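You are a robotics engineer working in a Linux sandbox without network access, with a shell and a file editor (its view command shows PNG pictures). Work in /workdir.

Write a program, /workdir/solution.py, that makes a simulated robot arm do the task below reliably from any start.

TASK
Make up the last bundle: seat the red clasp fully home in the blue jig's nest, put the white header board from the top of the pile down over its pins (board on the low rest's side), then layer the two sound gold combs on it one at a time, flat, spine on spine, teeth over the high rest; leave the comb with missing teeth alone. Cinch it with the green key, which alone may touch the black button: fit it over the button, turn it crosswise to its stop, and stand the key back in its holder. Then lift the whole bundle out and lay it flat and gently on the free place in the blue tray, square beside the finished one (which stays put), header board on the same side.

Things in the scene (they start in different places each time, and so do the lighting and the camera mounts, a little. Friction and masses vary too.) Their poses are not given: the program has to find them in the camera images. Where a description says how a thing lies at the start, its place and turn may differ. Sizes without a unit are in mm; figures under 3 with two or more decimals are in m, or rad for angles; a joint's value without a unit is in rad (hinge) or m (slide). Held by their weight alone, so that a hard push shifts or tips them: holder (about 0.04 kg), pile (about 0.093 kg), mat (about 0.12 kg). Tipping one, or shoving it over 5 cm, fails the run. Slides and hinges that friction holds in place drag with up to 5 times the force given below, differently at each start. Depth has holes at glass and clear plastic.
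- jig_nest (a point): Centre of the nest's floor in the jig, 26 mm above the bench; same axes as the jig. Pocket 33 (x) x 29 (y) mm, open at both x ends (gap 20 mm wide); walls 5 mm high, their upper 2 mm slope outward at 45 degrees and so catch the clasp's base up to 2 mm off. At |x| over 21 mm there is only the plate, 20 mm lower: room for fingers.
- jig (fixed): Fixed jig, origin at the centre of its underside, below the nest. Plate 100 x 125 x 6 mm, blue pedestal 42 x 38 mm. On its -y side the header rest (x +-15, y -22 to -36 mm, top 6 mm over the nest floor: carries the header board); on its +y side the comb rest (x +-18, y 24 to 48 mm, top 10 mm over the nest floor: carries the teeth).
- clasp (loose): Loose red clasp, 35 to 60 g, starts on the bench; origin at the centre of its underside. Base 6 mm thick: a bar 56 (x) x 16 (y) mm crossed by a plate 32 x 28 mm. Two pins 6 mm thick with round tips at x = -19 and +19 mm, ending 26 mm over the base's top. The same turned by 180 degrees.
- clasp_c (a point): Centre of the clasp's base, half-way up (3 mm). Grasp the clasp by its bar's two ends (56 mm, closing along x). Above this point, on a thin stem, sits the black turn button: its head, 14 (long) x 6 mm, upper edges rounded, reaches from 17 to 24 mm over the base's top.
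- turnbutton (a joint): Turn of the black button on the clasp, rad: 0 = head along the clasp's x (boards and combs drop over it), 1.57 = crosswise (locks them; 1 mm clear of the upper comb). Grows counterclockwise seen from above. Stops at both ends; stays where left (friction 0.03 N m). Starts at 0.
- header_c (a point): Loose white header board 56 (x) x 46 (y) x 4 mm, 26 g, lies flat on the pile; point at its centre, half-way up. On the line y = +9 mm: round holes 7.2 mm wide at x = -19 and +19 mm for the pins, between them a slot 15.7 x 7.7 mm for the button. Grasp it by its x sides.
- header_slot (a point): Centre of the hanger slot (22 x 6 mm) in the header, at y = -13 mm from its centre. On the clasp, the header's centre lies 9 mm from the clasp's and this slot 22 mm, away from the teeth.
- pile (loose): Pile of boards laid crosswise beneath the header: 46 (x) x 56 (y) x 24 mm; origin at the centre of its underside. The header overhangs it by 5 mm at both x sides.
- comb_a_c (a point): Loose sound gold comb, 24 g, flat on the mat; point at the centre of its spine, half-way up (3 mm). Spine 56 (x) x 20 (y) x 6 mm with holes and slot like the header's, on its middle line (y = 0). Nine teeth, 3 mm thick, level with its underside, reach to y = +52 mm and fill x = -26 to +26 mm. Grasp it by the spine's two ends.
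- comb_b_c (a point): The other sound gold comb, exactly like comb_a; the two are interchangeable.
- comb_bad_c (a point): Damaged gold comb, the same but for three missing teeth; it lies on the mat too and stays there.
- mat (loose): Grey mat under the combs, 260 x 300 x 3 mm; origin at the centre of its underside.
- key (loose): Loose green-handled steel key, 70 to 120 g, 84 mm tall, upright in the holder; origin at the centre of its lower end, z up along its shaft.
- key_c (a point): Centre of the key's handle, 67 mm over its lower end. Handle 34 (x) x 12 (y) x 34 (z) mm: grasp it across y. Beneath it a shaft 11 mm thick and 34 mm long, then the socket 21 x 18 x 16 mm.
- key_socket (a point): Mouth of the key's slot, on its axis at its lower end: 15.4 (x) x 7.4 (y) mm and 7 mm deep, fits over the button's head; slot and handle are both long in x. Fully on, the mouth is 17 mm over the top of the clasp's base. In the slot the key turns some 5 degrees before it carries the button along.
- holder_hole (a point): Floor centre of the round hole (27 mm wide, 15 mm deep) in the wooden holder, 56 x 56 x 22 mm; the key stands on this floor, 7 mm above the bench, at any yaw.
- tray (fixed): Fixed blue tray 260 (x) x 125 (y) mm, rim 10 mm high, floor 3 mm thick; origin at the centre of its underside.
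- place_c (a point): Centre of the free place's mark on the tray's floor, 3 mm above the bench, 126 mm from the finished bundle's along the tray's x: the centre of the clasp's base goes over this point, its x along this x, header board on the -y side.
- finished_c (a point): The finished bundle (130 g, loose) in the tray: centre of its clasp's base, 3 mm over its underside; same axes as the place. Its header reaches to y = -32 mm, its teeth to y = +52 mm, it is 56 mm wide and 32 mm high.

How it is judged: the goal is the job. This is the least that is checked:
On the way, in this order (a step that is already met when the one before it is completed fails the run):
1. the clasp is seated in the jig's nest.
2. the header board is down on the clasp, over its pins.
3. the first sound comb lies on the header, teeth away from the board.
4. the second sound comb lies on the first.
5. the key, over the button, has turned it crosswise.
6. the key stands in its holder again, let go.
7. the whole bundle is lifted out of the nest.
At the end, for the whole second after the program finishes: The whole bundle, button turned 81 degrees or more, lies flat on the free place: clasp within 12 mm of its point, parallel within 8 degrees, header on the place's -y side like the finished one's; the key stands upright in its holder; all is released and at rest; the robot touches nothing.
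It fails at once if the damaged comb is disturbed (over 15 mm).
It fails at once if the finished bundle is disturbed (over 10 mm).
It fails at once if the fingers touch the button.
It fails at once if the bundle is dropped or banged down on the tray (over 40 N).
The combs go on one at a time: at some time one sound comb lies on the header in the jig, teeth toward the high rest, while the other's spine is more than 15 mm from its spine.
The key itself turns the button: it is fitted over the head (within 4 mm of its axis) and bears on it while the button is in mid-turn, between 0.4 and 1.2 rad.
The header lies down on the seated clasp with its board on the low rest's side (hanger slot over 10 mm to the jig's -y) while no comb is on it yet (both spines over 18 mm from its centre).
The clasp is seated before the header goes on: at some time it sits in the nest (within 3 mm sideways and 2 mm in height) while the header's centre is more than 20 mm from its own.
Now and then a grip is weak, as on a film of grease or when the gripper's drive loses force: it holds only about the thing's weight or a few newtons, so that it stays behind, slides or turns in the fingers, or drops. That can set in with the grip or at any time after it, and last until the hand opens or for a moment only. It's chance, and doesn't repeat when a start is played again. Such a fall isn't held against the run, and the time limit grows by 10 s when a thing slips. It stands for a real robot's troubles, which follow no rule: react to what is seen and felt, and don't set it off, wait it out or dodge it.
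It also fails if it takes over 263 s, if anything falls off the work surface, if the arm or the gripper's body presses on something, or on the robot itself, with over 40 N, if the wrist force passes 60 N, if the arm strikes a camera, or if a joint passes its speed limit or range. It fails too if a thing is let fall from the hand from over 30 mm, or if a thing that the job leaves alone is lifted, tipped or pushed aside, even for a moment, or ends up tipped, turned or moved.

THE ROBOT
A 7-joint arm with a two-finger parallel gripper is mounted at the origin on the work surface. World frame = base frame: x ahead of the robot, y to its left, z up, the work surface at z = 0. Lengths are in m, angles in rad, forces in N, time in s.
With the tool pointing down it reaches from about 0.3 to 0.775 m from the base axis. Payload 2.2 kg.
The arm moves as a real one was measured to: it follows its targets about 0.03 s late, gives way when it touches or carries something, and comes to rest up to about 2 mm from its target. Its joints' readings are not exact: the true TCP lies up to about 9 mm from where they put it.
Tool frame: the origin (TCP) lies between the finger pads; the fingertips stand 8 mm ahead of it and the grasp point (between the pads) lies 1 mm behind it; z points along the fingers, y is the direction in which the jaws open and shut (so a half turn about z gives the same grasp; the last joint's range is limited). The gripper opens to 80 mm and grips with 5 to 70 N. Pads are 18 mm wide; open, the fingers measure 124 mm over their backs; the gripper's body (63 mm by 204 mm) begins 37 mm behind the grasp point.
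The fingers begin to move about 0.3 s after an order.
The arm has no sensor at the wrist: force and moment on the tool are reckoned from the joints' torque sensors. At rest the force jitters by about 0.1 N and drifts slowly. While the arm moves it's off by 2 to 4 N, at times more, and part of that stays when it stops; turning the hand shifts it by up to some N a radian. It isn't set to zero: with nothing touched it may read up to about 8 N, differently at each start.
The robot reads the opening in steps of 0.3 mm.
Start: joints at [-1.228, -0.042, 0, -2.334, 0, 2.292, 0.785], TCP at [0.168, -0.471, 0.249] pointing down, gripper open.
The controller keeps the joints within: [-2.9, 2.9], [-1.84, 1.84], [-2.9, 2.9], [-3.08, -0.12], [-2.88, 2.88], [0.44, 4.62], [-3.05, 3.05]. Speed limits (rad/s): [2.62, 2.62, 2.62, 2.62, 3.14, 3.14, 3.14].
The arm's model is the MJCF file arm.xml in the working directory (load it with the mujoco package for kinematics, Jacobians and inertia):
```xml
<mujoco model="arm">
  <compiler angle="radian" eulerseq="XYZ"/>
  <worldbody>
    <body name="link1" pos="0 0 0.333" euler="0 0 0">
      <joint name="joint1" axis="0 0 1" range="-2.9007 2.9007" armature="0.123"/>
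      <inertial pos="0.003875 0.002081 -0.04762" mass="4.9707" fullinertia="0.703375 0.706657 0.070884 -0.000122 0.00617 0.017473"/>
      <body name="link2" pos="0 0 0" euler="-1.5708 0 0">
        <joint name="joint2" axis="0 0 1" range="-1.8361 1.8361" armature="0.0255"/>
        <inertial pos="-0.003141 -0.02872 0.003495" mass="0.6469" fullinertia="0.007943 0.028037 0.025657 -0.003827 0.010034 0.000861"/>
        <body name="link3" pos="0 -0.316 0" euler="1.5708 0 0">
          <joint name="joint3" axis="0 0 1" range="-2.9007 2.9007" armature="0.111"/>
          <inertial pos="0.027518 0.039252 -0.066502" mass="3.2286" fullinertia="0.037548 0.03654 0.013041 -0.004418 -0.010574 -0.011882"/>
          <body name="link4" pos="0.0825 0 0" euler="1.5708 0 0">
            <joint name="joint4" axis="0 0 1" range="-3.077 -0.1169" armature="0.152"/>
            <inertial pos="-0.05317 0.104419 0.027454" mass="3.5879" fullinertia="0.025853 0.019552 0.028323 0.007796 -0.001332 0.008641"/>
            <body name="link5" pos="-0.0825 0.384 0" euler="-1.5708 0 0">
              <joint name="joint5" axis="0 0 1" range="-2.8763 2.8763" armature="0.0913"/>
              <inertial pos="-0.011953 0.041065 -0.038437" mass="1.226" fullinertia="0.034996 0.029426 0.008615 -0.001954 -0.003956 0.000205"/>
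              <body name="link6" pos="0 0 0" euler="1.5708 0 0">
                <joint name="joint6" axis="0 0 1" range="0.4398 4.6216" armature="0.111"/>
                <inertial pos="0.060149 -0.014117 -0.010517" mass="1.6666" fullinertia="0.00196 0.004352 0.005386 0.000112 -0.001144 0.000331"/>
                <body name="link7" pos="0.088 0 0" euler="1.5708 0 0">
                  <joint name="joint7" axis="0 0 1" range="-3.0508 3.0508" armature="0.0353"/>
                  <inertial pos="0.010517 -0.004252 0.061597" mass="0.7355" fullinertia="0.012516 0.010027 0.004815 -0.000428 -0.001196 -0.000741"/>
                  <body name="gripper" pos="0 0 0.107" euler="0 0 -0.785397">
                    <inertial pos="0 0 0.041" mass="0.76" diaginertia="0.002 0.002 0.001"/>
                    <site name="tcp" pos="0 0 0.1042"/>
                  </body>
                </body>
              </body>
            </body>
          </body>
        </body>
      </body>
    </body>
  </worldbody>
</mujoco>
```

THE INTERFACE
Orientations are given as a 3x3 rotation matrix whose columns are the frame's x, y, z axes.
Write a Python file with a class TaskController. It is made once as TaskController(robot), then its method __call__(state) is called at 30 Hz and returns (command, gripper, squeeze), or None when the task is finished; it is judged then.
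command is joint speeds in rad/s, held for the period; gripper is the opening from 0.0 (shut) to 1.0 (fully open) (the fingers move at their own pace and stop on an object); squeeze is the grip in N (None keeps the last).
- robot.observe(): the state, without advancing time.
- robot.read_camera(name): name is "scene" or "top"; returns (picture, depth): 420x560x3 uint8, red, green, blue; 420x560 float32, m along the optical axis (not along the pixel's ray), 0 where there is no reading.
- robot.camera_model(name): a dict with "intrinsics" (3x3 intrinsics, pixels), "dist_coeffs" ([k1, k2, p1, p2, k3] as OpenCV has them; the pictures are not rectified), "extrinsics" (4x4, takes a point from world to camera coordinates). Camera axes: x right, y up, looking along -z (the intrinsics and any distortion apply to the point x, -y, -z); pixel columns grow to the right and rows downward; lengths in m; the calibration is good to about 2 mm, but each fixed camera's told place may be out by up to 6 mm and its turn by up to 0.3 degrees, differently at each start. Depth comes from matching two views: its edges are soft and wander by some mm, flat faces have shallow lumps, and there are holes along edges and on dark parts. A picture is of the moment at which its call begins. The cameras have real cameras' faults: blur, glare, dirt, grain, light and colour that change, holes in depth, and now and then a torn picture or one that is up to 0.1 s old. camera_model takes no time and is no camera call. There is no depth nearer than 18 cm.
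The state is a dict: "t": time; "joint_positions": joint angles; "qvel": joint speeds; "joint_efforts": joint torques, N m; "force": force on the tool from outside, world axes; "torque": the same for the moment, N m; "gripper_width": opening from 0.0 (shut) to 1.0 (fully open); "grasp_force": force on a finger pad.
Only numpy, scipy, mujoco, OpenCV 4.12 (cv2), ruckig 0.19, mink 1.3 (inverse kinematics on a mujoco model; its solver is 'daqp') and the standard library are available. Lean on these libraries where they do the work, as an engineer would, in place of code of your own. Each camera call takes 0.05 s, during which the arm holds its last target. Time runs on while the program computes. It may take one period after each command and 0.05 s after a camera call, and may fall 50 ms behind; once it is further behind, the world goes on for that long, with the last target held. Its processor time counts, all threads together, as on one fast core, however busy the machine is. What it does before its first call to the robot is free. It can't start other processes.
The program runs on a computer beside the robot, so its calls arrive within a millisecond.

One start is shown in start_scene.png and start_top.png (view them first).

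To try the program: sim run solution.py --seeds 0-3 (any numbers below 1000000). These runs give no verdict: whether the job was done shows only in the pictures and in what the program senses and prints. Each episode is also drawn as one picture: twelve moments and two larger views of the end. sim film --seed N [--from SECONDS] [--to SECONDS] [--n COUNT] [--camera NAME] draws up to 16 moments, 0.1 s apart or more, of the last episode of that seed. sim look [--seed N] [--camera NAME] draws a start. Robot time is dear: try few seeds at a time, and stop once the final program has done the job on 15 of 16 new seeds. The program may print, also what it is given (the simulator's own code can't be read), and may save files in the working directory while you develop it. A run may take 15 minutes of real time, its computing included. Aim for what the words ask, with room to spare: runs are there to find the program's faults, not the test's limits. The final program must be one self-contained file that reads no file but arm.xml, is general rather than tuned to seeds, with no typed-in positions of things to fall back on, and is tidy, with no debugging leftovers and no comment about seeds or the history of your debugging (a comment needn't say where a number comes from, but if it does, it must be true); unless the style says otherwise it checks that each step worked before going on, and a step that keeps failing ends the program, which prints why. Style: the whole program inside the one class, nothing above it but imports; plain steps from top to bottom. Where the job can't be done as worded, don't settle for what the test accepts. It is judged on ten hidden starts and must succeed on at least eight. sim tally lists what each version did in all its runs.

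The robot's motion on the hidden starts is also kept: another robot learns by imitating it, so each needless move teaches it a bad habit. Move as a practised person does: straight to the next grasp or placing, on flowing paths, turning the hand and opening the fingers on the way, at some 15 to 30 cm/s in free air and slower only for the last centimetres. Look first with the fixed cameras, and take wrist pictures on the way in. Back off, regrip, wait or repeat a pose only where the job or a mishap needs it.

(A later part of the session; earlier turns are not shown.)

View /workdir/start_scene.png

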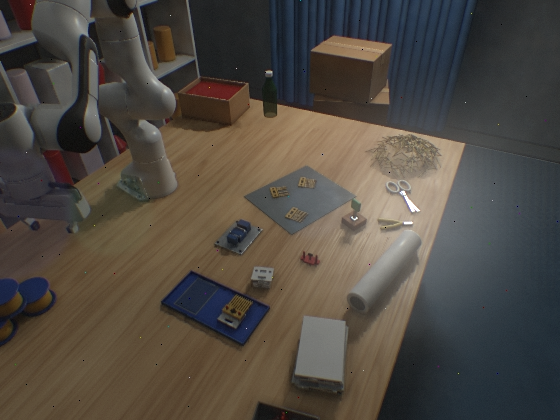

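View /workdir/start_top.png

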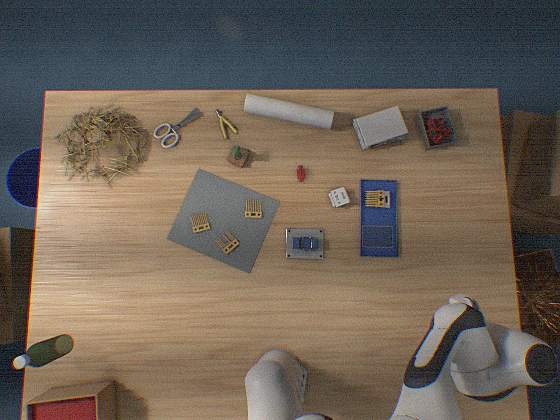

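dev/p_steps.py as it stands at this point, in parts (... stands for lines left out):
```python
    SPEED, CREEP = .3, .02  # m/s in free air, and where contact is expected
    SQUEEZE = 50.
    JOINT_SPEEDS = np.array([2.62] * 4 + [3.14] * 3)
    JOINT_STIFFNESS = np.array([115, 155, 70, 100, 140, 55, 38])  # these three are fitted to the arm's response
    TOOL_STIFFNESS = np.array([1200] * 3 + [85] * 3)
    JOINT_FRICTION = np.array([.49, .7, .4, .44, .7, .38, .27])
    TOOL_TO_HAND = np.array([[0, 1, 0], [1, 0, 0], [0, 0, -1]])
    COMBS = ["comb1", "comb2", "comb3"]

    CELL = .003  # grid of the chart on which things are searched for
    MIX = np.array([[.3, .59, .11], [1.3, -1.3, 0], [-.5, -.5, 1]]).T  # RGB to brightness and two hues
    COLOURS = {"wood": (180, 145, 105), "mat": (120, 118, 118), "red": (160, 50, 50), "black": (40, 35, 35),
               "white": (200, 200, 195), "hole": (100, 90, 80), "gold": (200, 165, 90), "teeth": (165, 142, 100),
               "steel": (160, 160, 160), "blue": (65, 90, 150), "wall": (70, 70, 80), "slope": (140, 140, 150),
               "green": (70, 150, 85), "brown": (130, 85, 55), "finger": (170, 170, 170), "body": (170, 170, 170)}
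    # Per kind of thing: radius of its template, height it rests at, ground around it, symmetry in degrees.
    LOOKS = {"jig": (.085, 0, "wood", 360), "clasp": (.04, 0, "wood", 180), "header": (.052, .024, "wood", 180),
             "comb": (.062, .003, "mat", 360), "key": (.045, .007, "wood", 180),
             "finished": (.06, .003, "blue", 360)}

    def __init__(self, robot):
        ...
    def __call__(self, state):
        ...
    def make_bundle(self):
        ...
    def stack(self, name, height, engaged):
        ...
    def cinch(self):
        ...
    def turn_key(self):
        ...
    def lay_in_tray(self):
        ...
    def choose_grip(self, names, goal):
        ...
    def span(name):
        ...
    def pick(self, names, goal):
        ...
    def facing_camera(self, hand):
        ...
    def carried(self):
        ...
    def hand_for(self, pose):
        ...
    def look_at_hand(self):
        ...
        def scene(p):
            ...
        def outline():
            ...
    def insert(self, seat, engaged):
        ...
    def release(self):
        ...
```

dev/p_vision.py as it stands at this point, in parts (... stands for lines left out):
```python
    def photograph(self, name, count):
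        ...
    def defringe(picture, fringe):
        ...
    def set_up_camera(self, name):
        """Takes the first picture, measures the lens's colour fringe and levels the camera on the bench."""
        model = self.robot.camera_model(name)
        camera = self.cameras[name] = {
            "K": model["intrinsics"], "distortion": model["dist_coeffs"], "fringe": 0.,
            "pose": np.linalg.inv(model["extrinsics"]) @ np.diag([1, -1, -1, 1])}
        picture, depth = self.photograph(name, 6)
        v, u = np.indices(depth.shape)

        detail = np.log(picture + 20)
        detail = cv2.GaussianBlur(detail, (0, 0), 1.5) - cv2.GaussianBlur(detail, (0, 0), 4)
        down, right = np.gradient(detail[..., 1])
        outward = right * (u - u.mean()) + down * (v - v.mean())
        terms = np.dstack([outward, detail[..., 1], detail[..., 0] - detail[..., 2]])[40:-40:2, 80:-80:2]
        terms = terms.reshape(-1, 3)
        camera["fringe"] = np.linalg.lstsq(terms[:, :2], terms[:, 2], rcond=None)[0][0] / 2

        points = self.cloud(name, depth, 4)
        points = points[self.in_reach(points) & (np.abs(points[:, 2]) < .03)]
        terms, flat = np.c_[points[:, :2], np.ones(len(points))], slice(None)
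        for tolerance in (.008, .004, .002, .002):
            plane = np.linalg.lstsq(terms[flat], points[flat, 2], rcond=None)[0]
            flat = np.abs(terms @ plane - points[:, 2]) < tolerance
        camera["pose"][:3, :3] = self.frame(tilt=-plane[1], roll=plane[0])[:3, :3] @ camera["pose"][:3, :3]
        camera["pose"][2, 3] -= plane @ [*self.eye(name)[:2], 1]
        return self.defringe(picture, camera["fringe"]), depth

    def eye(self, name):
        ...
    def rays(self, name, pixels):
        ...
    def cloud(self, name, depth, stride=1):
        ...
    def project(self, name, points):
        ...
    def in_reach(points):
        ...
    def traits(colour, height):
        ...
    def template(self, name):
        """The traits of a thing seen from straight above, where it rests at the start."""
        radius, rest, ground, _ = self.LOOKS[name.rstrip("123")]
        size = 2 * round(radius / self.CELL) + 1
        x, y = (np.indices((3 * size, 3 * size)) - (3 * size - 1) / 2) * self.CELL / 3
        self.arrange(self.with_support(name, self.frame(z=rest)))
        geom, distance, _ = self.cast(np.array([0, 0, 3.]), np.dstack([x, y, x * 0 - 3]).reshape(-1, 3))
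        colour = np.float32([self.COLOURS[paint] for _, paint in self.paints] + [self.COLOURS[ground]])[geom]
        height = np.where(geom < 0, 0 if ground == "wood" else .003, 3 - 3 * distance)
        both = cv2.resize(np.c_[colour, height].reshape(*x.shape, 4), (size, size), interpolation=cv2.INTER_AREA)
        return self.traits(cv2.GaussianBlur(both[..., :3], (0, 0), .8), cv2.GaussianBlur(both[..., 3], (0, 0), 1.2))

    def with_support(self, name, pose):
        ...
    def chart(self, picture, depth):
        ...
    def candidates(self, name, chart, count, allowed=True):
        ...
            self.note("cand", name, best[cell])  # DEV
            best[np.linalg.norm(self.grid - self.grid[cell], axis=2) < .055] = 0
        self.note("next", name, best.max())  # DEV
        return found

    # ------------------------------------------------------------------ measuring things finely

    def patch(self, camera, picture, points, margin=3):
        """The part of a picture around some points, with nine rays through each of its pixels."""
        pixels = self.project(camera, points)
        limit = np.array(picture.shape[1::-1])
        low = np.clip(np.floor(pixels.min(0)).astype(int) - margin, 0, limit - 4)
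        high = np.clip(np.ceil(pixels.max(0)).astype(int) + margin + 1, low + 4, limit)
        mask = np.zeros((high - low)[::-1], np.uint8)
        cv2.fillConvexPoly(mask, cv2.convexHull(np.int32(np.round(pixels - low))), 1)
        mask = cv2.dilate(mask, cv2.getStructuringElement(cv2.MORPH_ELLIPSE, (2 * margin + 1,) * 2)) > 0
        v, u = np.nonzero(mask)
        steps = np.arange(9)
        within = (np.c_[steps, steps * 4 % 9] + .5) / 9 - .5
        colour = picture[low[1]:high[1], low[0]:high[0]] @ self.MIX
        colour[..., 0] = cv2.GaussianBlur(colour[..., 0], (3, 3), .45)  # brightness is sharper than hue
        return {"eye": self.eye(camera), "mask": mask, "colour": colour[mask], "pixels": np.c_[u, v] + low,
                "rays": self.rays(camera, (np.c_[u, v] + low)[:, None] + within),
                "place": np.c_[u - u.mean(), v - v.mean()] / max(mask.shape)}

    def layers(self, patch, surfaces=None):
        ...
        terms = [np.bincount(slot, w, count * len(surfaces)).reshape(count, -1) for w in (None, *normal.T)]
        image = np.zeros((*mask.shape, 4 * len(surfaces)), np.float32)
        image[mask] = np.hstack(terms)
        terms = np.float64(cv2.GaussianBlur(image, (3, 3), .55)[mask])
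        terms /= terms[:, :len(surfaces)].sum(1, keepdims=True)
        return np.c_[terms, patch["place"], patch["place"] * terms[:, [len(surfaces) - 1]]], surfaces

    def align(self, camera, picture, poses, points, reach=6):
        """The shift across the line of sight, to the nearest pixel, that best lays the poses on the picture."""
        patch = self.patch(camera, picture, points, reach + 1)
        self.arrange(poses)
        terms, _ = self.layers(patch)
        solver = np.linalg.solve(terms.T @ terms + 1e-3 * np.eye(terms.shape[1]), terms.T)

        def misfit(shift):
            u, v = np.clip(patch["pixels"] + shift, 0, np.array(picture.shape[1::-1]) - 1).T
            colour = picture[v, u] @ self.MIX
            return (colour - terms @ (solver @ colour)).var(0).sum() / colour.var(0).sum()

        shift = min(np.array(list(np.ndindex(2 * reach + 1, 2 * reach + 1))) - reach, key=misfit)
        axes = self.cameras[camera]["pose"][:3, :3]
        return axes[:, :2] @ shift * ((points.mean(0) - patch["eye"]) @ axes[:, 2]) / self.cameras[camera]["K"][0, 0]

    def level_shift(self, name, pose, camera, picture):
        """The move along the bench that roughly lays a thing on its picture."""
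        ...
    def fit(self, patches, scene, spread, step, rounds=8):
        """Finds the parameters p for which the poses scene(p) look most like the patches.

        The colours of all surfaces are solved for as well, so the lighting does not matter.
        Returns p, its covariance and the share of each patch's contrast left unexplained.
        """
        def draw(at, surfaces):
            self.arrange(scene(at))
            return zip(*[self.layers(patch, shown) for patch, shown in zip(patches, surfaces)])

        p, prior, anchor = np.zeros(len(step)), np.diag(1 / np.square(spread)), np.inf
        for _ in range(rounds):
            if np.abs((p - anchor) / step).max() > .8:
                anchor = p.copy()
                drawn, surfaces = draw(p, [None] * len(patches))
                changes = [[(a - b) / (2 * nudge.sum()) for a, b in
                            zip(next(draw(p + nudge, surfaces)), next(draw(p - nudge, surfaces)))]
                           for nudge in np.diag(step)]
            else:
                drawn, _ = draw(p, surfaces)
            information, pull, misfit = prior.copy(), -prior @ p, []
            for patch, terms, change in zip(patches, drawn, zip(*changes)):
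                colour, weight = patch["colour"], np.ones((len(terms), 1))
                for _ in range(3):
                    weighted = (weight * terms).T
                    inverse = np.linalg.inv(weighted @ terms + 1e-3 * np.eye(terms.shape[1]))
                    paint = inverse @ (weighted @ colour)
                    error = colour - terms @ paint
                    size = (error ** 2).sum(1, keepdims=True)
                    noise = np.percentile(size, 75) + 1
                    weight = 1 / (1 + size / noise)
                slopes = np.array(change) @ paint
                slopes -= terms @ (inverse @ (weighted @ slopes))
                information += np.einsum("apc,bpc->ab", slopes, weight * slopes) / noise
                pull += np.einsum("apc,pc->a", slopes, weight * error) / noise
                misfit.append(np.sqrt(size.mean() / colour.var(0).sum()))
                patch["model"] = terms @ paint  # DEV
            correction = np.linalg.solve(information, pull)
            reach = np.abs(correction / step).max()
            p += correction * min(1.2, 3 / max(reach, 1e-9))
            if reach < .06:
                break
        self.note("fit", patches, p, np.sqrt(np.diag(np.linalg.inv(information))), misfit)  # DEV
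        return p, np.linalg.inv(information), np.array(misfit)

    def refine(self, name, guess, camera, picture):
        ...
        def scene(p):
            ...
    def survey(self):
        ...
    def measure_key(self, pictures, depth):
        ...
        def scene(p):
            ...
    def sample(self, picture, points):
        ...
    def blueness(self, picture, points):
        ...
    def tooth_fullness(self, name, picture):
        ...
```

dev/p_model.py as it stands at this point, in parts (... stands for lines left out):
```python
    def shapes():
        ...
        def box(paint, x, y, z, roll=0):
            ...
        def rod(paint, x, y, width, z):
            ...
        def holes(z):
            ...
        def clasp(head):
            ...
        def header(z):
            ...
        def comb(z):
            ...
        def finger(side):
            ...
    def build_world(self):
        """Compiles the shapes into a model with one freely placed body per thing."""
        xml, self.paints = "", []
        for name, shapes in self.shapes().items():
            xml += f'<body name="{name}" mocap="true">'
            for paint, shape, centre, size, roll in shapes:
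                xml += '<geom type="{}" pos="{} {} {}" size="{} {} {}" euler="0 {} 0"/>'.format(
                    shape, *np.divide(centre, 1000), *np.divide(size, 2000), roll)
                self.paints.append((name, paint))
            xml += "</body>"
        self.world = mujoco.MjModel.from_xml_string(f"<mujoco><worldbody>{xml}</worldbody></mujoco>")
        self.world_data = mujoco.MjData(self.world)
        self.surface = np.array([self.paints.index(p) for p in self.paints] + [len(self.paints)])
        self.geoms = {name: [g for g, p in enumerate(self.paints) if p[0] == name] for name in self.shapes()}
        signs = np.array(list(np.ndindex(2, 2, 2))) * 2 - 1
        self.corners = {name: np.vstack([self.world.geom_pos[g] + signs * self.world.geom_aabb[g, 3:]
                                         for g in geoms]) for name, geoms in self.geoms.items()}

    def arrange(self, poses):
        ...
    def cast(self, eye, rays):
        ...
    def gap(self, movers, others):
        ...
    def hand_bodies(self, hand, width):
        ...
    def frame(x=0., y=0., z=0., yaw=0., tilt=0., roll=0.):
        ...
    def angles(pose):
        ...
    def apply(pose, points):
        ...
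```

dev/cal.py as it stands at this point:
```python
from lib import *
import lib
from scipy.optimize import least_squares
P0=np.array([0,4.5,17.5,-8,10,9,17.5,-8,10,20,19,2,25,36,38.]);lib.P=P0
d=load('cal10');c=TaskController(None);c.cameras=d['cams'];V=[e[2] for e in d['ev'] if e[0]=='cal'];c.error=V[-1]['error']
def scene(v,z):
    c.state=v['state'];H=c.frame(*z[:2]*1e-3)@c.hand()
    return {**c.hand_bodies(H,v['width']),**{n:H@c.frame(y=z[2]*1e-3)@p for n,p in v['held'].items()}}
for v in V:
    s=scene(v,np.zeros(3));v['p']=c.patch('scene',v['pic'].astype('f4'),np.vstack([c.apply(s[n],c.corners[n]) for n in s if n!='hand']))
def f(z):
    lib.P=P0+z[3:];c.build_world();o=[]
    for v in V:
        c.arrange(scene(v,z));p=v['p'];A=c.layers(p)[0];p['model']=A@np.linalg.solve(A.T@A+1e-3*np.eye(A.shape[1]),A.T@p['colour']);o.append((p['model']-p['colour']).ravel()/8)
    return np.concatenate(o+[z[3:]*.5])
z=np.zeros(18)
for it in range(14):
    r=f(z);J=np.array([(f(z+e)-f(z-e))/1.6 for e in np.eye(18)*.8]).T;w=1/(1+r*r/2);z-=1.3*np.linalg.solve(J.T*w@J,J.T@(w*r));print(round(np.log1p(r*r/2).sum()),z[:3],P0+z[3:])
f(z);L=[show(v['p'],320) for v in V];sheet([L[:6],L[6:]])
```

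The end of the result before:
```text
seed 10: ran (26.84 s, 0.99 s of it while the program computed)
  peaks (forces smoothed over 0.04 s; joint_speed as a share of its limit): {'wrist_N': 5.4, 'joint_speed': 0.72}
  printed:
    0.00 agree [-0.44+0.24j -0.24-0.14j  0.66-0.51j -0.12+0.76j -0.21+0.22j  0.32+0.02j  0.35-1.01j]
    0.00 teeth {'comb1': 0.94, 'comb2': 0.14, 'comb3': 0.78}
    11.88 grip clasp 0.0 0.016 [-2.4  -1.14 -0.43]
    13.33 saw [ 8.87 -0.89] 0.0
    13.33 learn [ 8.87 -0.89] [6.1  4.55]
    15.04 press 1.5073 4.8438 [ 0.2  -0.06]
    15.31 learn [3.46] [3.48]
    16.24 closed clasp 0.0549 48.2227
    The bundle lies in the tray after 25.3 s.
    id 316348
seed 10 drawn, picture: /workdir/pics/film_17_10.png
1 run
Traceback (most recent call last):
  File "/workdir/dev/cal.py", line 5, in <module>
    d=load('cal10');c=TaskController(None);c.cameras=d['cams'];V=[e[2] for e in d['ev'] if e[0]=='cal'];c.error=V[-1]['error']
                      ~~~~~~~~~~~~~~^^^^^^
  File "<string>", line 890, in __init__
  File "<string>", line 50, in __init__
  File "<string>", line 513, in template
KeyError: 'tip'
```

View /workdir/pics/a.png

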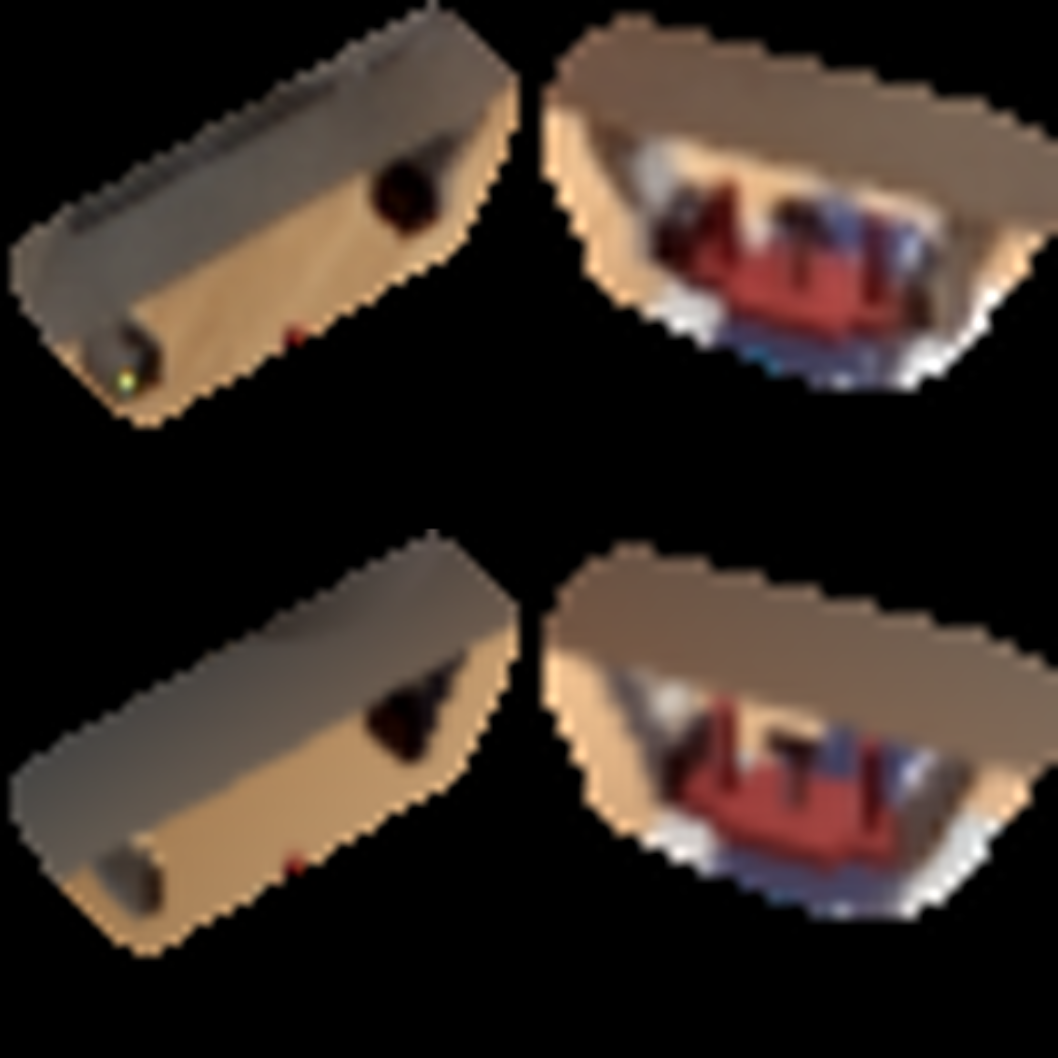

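```bash
cd /workdir; sed -i 's/, "finger": (170, 170, 170), "body": (170, 170, 170)}/}/' dev/p_steps.py; sed -i 's/self.COLOURS\[paint\] for/self.COLOURS.get(paint, (0, 0, 0)) for/' dev/p_vision.py; python dev/cal.py
```

View /workdir/pics/a.png

```text
14489 [-0.24 -0.2   0.56] [-0.22  4.15 16.69 -8.91 10.07  9.52 17.73 -8.99 10.29 21.22 19.14  2.46 25.42 35.18 37.58]
13690 [-0.53 -0.35  1.14] [-0.4   3.91 16.11 -9.36 10.35 10.66 17.11 -9.43 10.5  22.24 19.81  3.22 25.33 35.16 37.65]
12998 [-0.66 -0.59  1.59] [-0.62  3.47 15.59 -9.43 10.56 11.25 16.93 -9.84 10.75 23.18 19.81  3.52 25.57 34.52 37.49]
12534 [-0.83 -0.68  1.92] [ -0.74   2.71  15.03  -9.49  10.55  11.82  16.41 -10.16  11.13  23.71  19.91   3.53  25.18  34.4   37.5 ]
12191 [-0.9  -0.84  2.34] [ -0.81   2.5   14.85  -9.33  10.38  12.55  15.85 -10.43  11.24  24.26  19.69   3.49  25.13  34.48  37.68]
11903 [-0.93 -1.06  3.07] [ -0.84   2.28  14.52  -9.34  10.25  13.2   15.53 -10.52  11.4   24.55  19.54   3.68  24.96  34.35  37.74]
11658 [-0.88 -1.45  3.8 ] [ -0.8    2.22  14.17  -9.2   10.49  13.6   15.16 -10.59  11.53  24.7   19.28   3.79  24.71  34.43  38.09]
11443 [-0.83 -1.79  4.41] [ -0.74   2.05  13.92  -8.94  10.62  14.06  14.81 -10.55  11.94  24.79  19.2    3.68  25.1   34.35  38.34]
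11277 [-0.71 -2.12  4.94] [ -0.7    2.02  13.69  -8.78  10.8   14.39  14.44 -10.57  12.17  25.01  19.04   4.04  24.75  34.31  38.63]
11142 [-0.56 -2.36  5.3 ] [ -0.64   2.05  13.76  -8.58  11.01  14.69  14.41 -10.4   12.55  25.16  19.05   4.6   24.67  34.37  38.92]
11072 [-0.39 -2.62  5.55] [ -0.63   2.17  13.86  -8.34  11.15  14.99  14.24 -10.31  13.03  25.22  19.47   5.23  24.43  34.4   39.22]
10972 [-0.21 -2.93  5.86] [ -0.59   2.17  13.94  -8.02  11.05  15.13  14.14 -10.16  13.72  25.34  19.57   5.48  24.43  34.37  39.54]
10847 [-0.01 -3.26  6.18] [-0.59  2.26 13.89 -7.68 11.04 15.23 13.94 -9.91 14.31 25.24 19.82  5.76 23.94 34.33 39.82]
10728 [ 0.13 -3.48  6.38] [-0.63  2.37 13.95 -7.45 11.01 15.33 13.81 -9.8  14.69 25.21 20.23  5.99 23.71 34.39 40.12]
```

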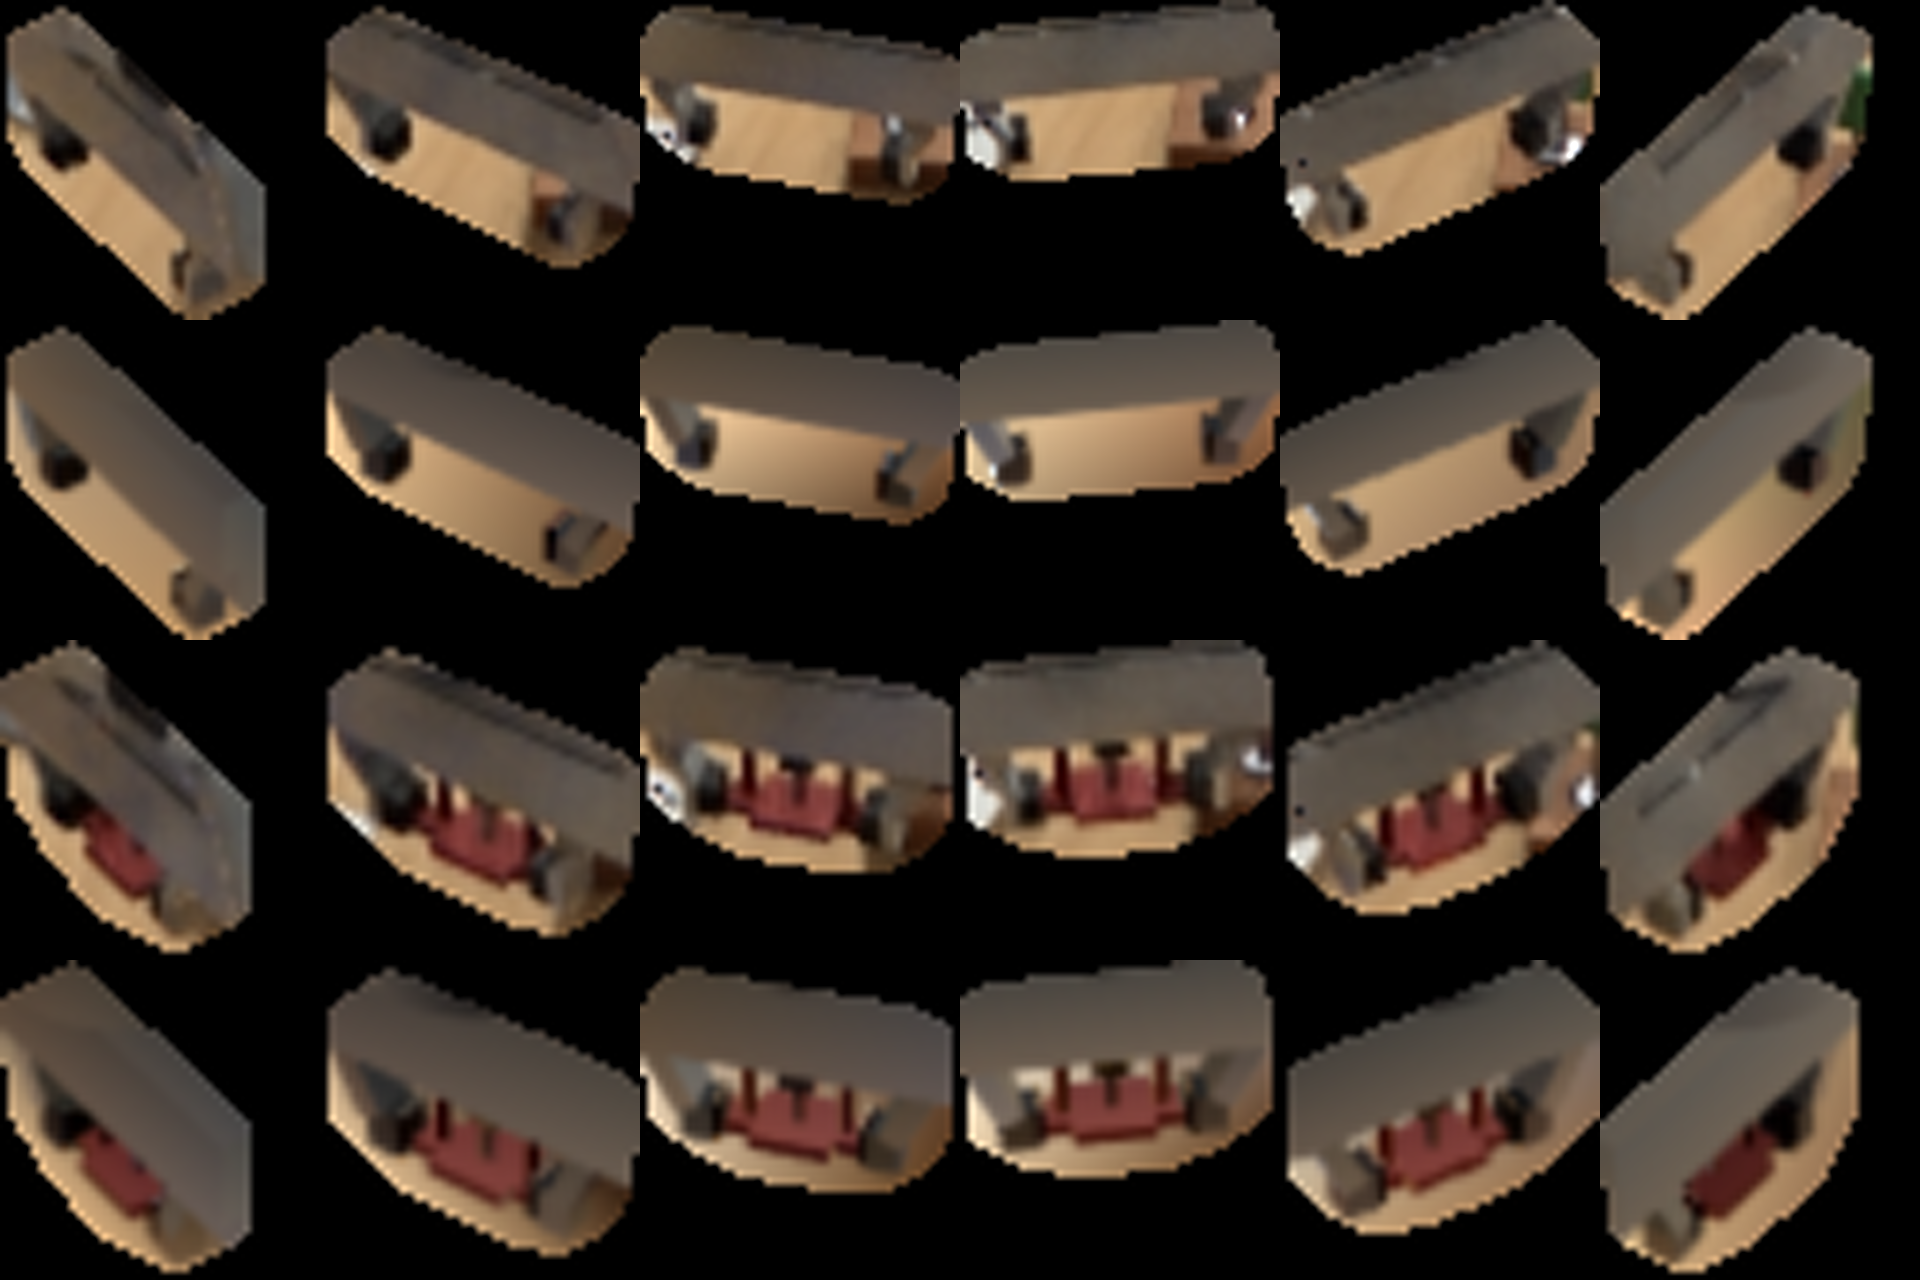

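```bash
cd /workdir; python - <<'E'
s=open('dev/p_vision.py').read()
a=s.index("    def patch(");b=s.index("    def align(")
s=s[:a]+'''    def patch(self, camera, picture, points, margin=3, backdrop=False):
        """The part of a picture around some points, with nine rays through each of its pixels.

        With `backdrop`, the camera's first picture stands in for the looks of what has not moved since.
        """
        pixels = self.project(camera, points)
        limit = np.array(picture.shape[1::-1])
        low = np.clip(np.floor(pixels.min(0)).astype(int) - margin, 0, limit - 4)
        high = np.clip(np.ceil(pixels.max(0)).astype(int) + margin + 1, low + 4, limit)
        mask = np.zeros((high - low)[::-1], np.uint8)
        cv2.fillConvexPoly(mask, cv2.convexHull(np.int32(np.round(pixels - low))), 1)
        mask = cv2.dilate(mask, cv2.getStructuringElement(cv2.MORPH_ELLIPSE, (2 * margin + 1,) * 2)) > 0
        pixels = np.argwhere(mask)[:, ::-1] + low
        within = (np.c_[np.arange(9), np.arange(9) * 4 % 9] + .5) / 9 - .5

        def cut(source):
            colour = source[low[1]:high[1], low[0]:high[0]] @ self.MIX
            colour[..., 0] = cv2.GaussianBlur(colour[..., 0], (3, 3), .45)  # brightness is sharper than hue
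            return colour[mask]

        return {"eye": self.eye(camera), "mask": mask, "pixels": pixels, "colour": cut(picture),
                "backdrop": cut(self.cameras[camera]["first"]) / 50 if backdrop else np.zeros((len(pixels), 0)),
                "rays": self.rays(camera, pixels[:, None] + within),
                "place": (pixels - pixels.mean(0)) / max(mask.shape)}

    def layers(self, patch, surfaces=None):
        """Draws the arranged model: per pixel, the share of each surface and of its three shading terms."""
        geom, _, normal = self.cast(patch["eye"], patch["rays"])
        surface, mask, count = self.surface[geom], patch["mask"], len(patch["pixels"])
        if surfaces is None:
            surfaces = np.union1d(surface, self.surface[-1:])
        slot = np.arange(len(geom)) // 9 * len(surfaces) + np.searchsorted(surfaces, surface)
        image = np.zeros((*mask.shape, 4 * len(surfaces)), np.float32)
        image[mask] = np.hstack([np.bincount(slot, weights, count * len(surfaces)).reshape(count, -1)
                                 for weights in (None, *normal.T)])
        terms = np.float64(cv2.GaussianBlur(image, (3, 3), .55)[mask])
        terms /= terms[:, :len(surfaces)].sum(1, keepdims=True)
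        still = terms[:, np.nonzero(np.isin(surfaces, self.still_surfaces))[0]].sum(1, keepdims=True)
        return np.c_[terms, patch["place"], still * patch["place"], still * patch["backdrop"]], surfaces

'''+s[b:]
s=s.replace("points, reach=6):","points, reach, backdrop=False):").replace("points, reach + 1)","points, reach + 1, backdrop)")
s=s.replace('''        return self.defringe(picture, camera["fringe"]), depth''','''        camera["first"] = self.defringe(picture, camera["fringe"])
        return camera["first"], depth''')
s=s.replace('''            reach = np.abs(correction / step).max()
            p += correction * min(1.2, 3 / max(reach, 1e-9))
            if reach < .06:''','''            # Robust weights make the corrections timid, so those that keep their direction are lengthened.
            boost = min(1.6 * boost, 3) if (correction / step) @ (previous / step) > 0 else 1.1
            reach, previous = np.abs(correction / step).max(), correction
            p += correction * min(boost, 2 / max(reach, 1e-9))
            if reach < .03:''').replace("        for _ in range(rounds):\n","        boost, previous = 1., p.copy()\n        for _ in range(rounds):\n").replace("rounds=8","rounds=12")
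s=s.replace(", reach, backdrop=False):",", reach):").replace("reach + 1, backdrop)","reach + 1)")
open('dev/p_vision.py','w').write(s)
s=open('dev/p_model.py').read()
s=s.replace("        signs = np","""        self.still_surfaces = self.surface[[-1] + self.geoms["jig"] + self.geoms["holder"] + self.geoms["finished"]]
        signs = np""")
s=s.replace('''        self.corners = {name: np.vstack([self.world.geom_pos[g] + signs * self.world.geom_aabb[g, 3:]
                                         for g in geoms]) for name, geoms in self.geoms.items()}''','''        boxes = [centre + Rotation.from_quat(np.roll(turn, -1)).apply(signs * half) for centre, turn, half
                 in zip(self.world.geom_pos, self.world.geom_quat, self.world.geom_aabb[:, 3:])]
        self.corners = {name: np.vstack([boxes[g] for g in geoms]) for name, geoms in self.geoms.items()}''')
open('dev/p_model.py','w').write(s)
s=open('dev/cal.py').read()
s=s.replace("def scene(v,z):","c.cameras['scene']['first']=c.defringe([x for x in load('p10') if x[1]=='scene'][0][2].astype('f4'),c.cameras['scene']['fringe'])\ndef scene(v,z):")
s=s.replace("return {**c.hand","return {**v['pose'],**c.hand").replace("if n!='hand']))","if n!='hand']),3,True)").replace("z=np.zeros(18)","z=np.zeros(18);z[:3]=.5,-4,7").replace("scene(v,np.zeros(3))","scene(v,np.array([.5,-4,7]))")
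s=s.replace("[0,4.5,17.5,-8,10,9,17.5,-8,10,20,19,2,25,36,38.]","[0,3,16,-8,10,13,16,-8,14,24,19,5,24,35,40.]").replace("z-=1.3*","z-=1.7*").replace("range(14)","range(22)").replace(";print(round",";it%3==0 and print(round")
open('dev/cal.py','w').write(s)
E
cp data/p10.pkl data/calp10.pkl; sed -i "s/load('p10')/load('calp10')/" dev/cal.py; python dev/cal.py
```

View /workdir/pics/a.png

```text
93028 [-0.06 -3.9   6.49] [-0.02  3.07 15.54 -7.31  9.62 13.3  15.33 -7.28 15.06 23.29 18.89  4.47 24.52 35.2  41.63]
91136 [-0.58 -3.8   6.11] [-0.72  4.53 15.4  -6.92  8.67 13.4  14.13 -8.17 15.52 23.35 19.65  5.25 24.64 36.82 42.25]
91009 [-0.84 -3.57  5.77] [-0.76  5.2  15.9  -6.95  7.87 13.46 13.73 -8.54 15.76 23.39 19.55  4.89 24.21 37.76 42.49]
90960 [-0.92 -3.57  5.73] [-0.78  5.8  16.31 -6.82  7.66 13.53 14.13 -8.53 16.04 23.4  19.92  5.21 24.37 37.89 42.54]
90989 [-0.92 -3.6   5.73] [-0.8   6.97 16.21 -6.82  7.64 13.55 14.7  -8.43 16.44 23.59 20.2   6.14 24.97 37.92 42.58]
90930 [-0.93 -3.56  5.71] [-0.77  7.54 16.2  -6.87  7.65 13.57 15.14 -8.49 16.54 24.06 20.29  8.1  25.23 37.93 42.54]
90923 [-0.92 -3.55  5.69] [-0.76  7.67 16.28 -6.81  7.65 13.65 15.15 -8.53 16.72 24.08 20.6   8.21 26.21 37.92 42.55]
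90896 [-0.9  -3.57  5.71] [-0.78  7.84 16.32 -6.75  7.67 13.81 15.34 -8.33 17.14 24.29 20.29  8.3  27.81 37.85 42.52]
```

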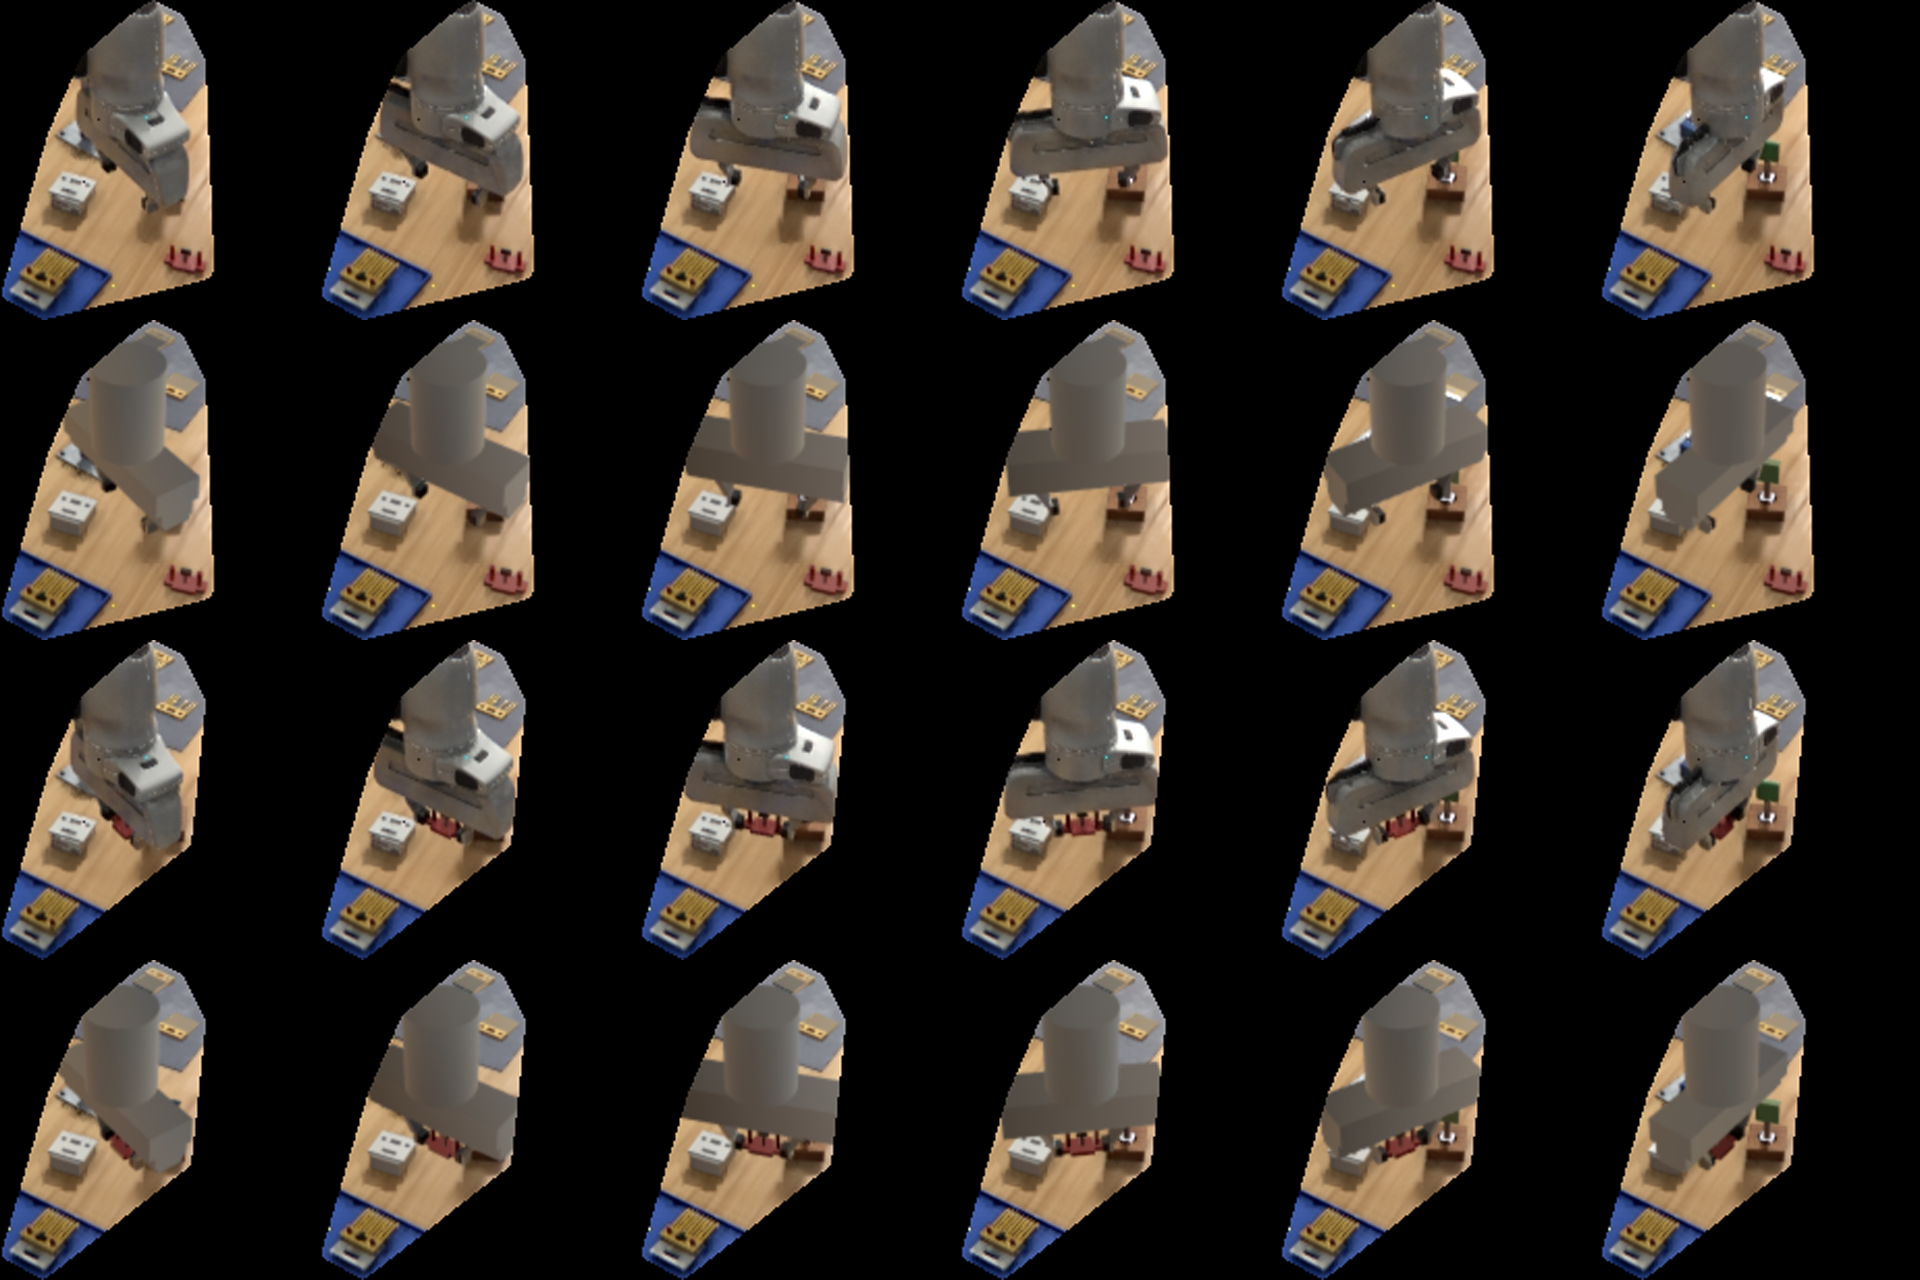

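```bash
cd /workdir; python - <<'E'
s=open('dev/cal.py').read()
s=s.replace("for n in s if n!='hand']","for n in ['finger+','finger-',*v['held']]]").replace(".5,-4,7","-.9,-3.6,5.7").replace("[0,3,16,-8,10,13,16,-8,14,24,19,5,24,35,40.]","[0,6,17,-8,9,13,16,-8,16,24,20,6,26,38,42.]")
s+='''
for v in V:
    p,C,m=c.fit([v['p']],lambda p:scene(v,np.array([0,0,0])+p*1e3),[.005]*3,[.0015]*3);print(p*1e3-z[:3],np.sqrt(np.diag(C))*1e3,m)
'''
open('dev/cal.py','w').write(s)
E
python dev/cal.py
```

View /workdir/pics/a.png

```text
5516 [-0.2  -3.83  6.21] [-0.2   6.19 16.27 -6.58  8.56 13.16 15.32 -7.93 16.44 23.73 19.8   6.69 25.78 37.21 41.93]
4762 [ 0.5  -4.2   6.89] [-0.12  8.59 15.4  -6.17  9.15 14.47 14.86 -7.04 16.07 23.53 19.48  7.72 25.07 35.75 41.71]
4732 [ 0.47 -4.07  6.76] [-0.15  9.01 15.47 -6.33  9.06 14.69 14.78 -7.12 16.63 23.73 19.55  8.02 24.72 35.13 41.25]
4717 [ 0.47 -4.05  6.74] [-0.13  8.96 15.42 -6.37  9.16 14.65 14.83 -6.78 16.12 23.94 19.21  9.11 23.4  34.57 40.94]
4702 [ 0.5  -4.09  6.78] [-0.12  8.95 15.46 -6.31  9.2  14.69 14.76 -7.06 16.07 23.88 19.51  9.7  22.5  34.05 40.74]
4693 [ 0.45 -4.    6.7 ] [-0.13  9.04 15.44 -6.41  9.09 14.7  14.6  -7.25 15.86 23.66 20.49  9.92 21.85 34.   40.63]
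4698 [ 0.44 -3.98  6.65] [-0.11  9.03 15.5  -6.44  9.08 14.69 14.65 -7.23 15.97 23.59 20.34  9.63 22.27 34.05 40.61]
4699 [ 0.42 -3.95  6.64] [-0.1   8.94 15.51 -6.43  9.02 14.74 14.74 -7.14 15.71 23.71 20.17  9.81 21.35 34.04 40.58]
[-0.07 -0.29 -6.64] [0.15 0.13 5.  ] [0.24]
[ 0.24 -0.14 -6.64] [0.15 0.11 5.  ] [0.15]
[-0.01 -0.06 -6.64] [0.11 0.1  5.  ] [0.19]
[-0.4  -0.17 -6.64] [0.09 0.09 5.  ] [0.19]
[-0.34 -0.09 -6.64] [0.09 0.12 5.  ] [0.2]
[-0.46  0.26 -6.64] [0.08 0.14 5.  ] [0.24]
[ 0.22 -0.05  0.75] [0.17 0.17 0.23] [0.27]
[ 0.27  0.27 -0.3 ] [0.12 0.13 0.19] [0.23]
[ 0.24 -0.3   0.32] [0.11 0.13 0.17] [0.26]
[-0.1  -0.12 -0.2 ] [0.09 0.1  0.18] [0.26]
[-0.05 -0.03 -0.72] [0.11 0.11 0.18] [0.25]
[ 0.3  -0.1  -2.59] [0.1  0.17 0.26] [0.28]
```

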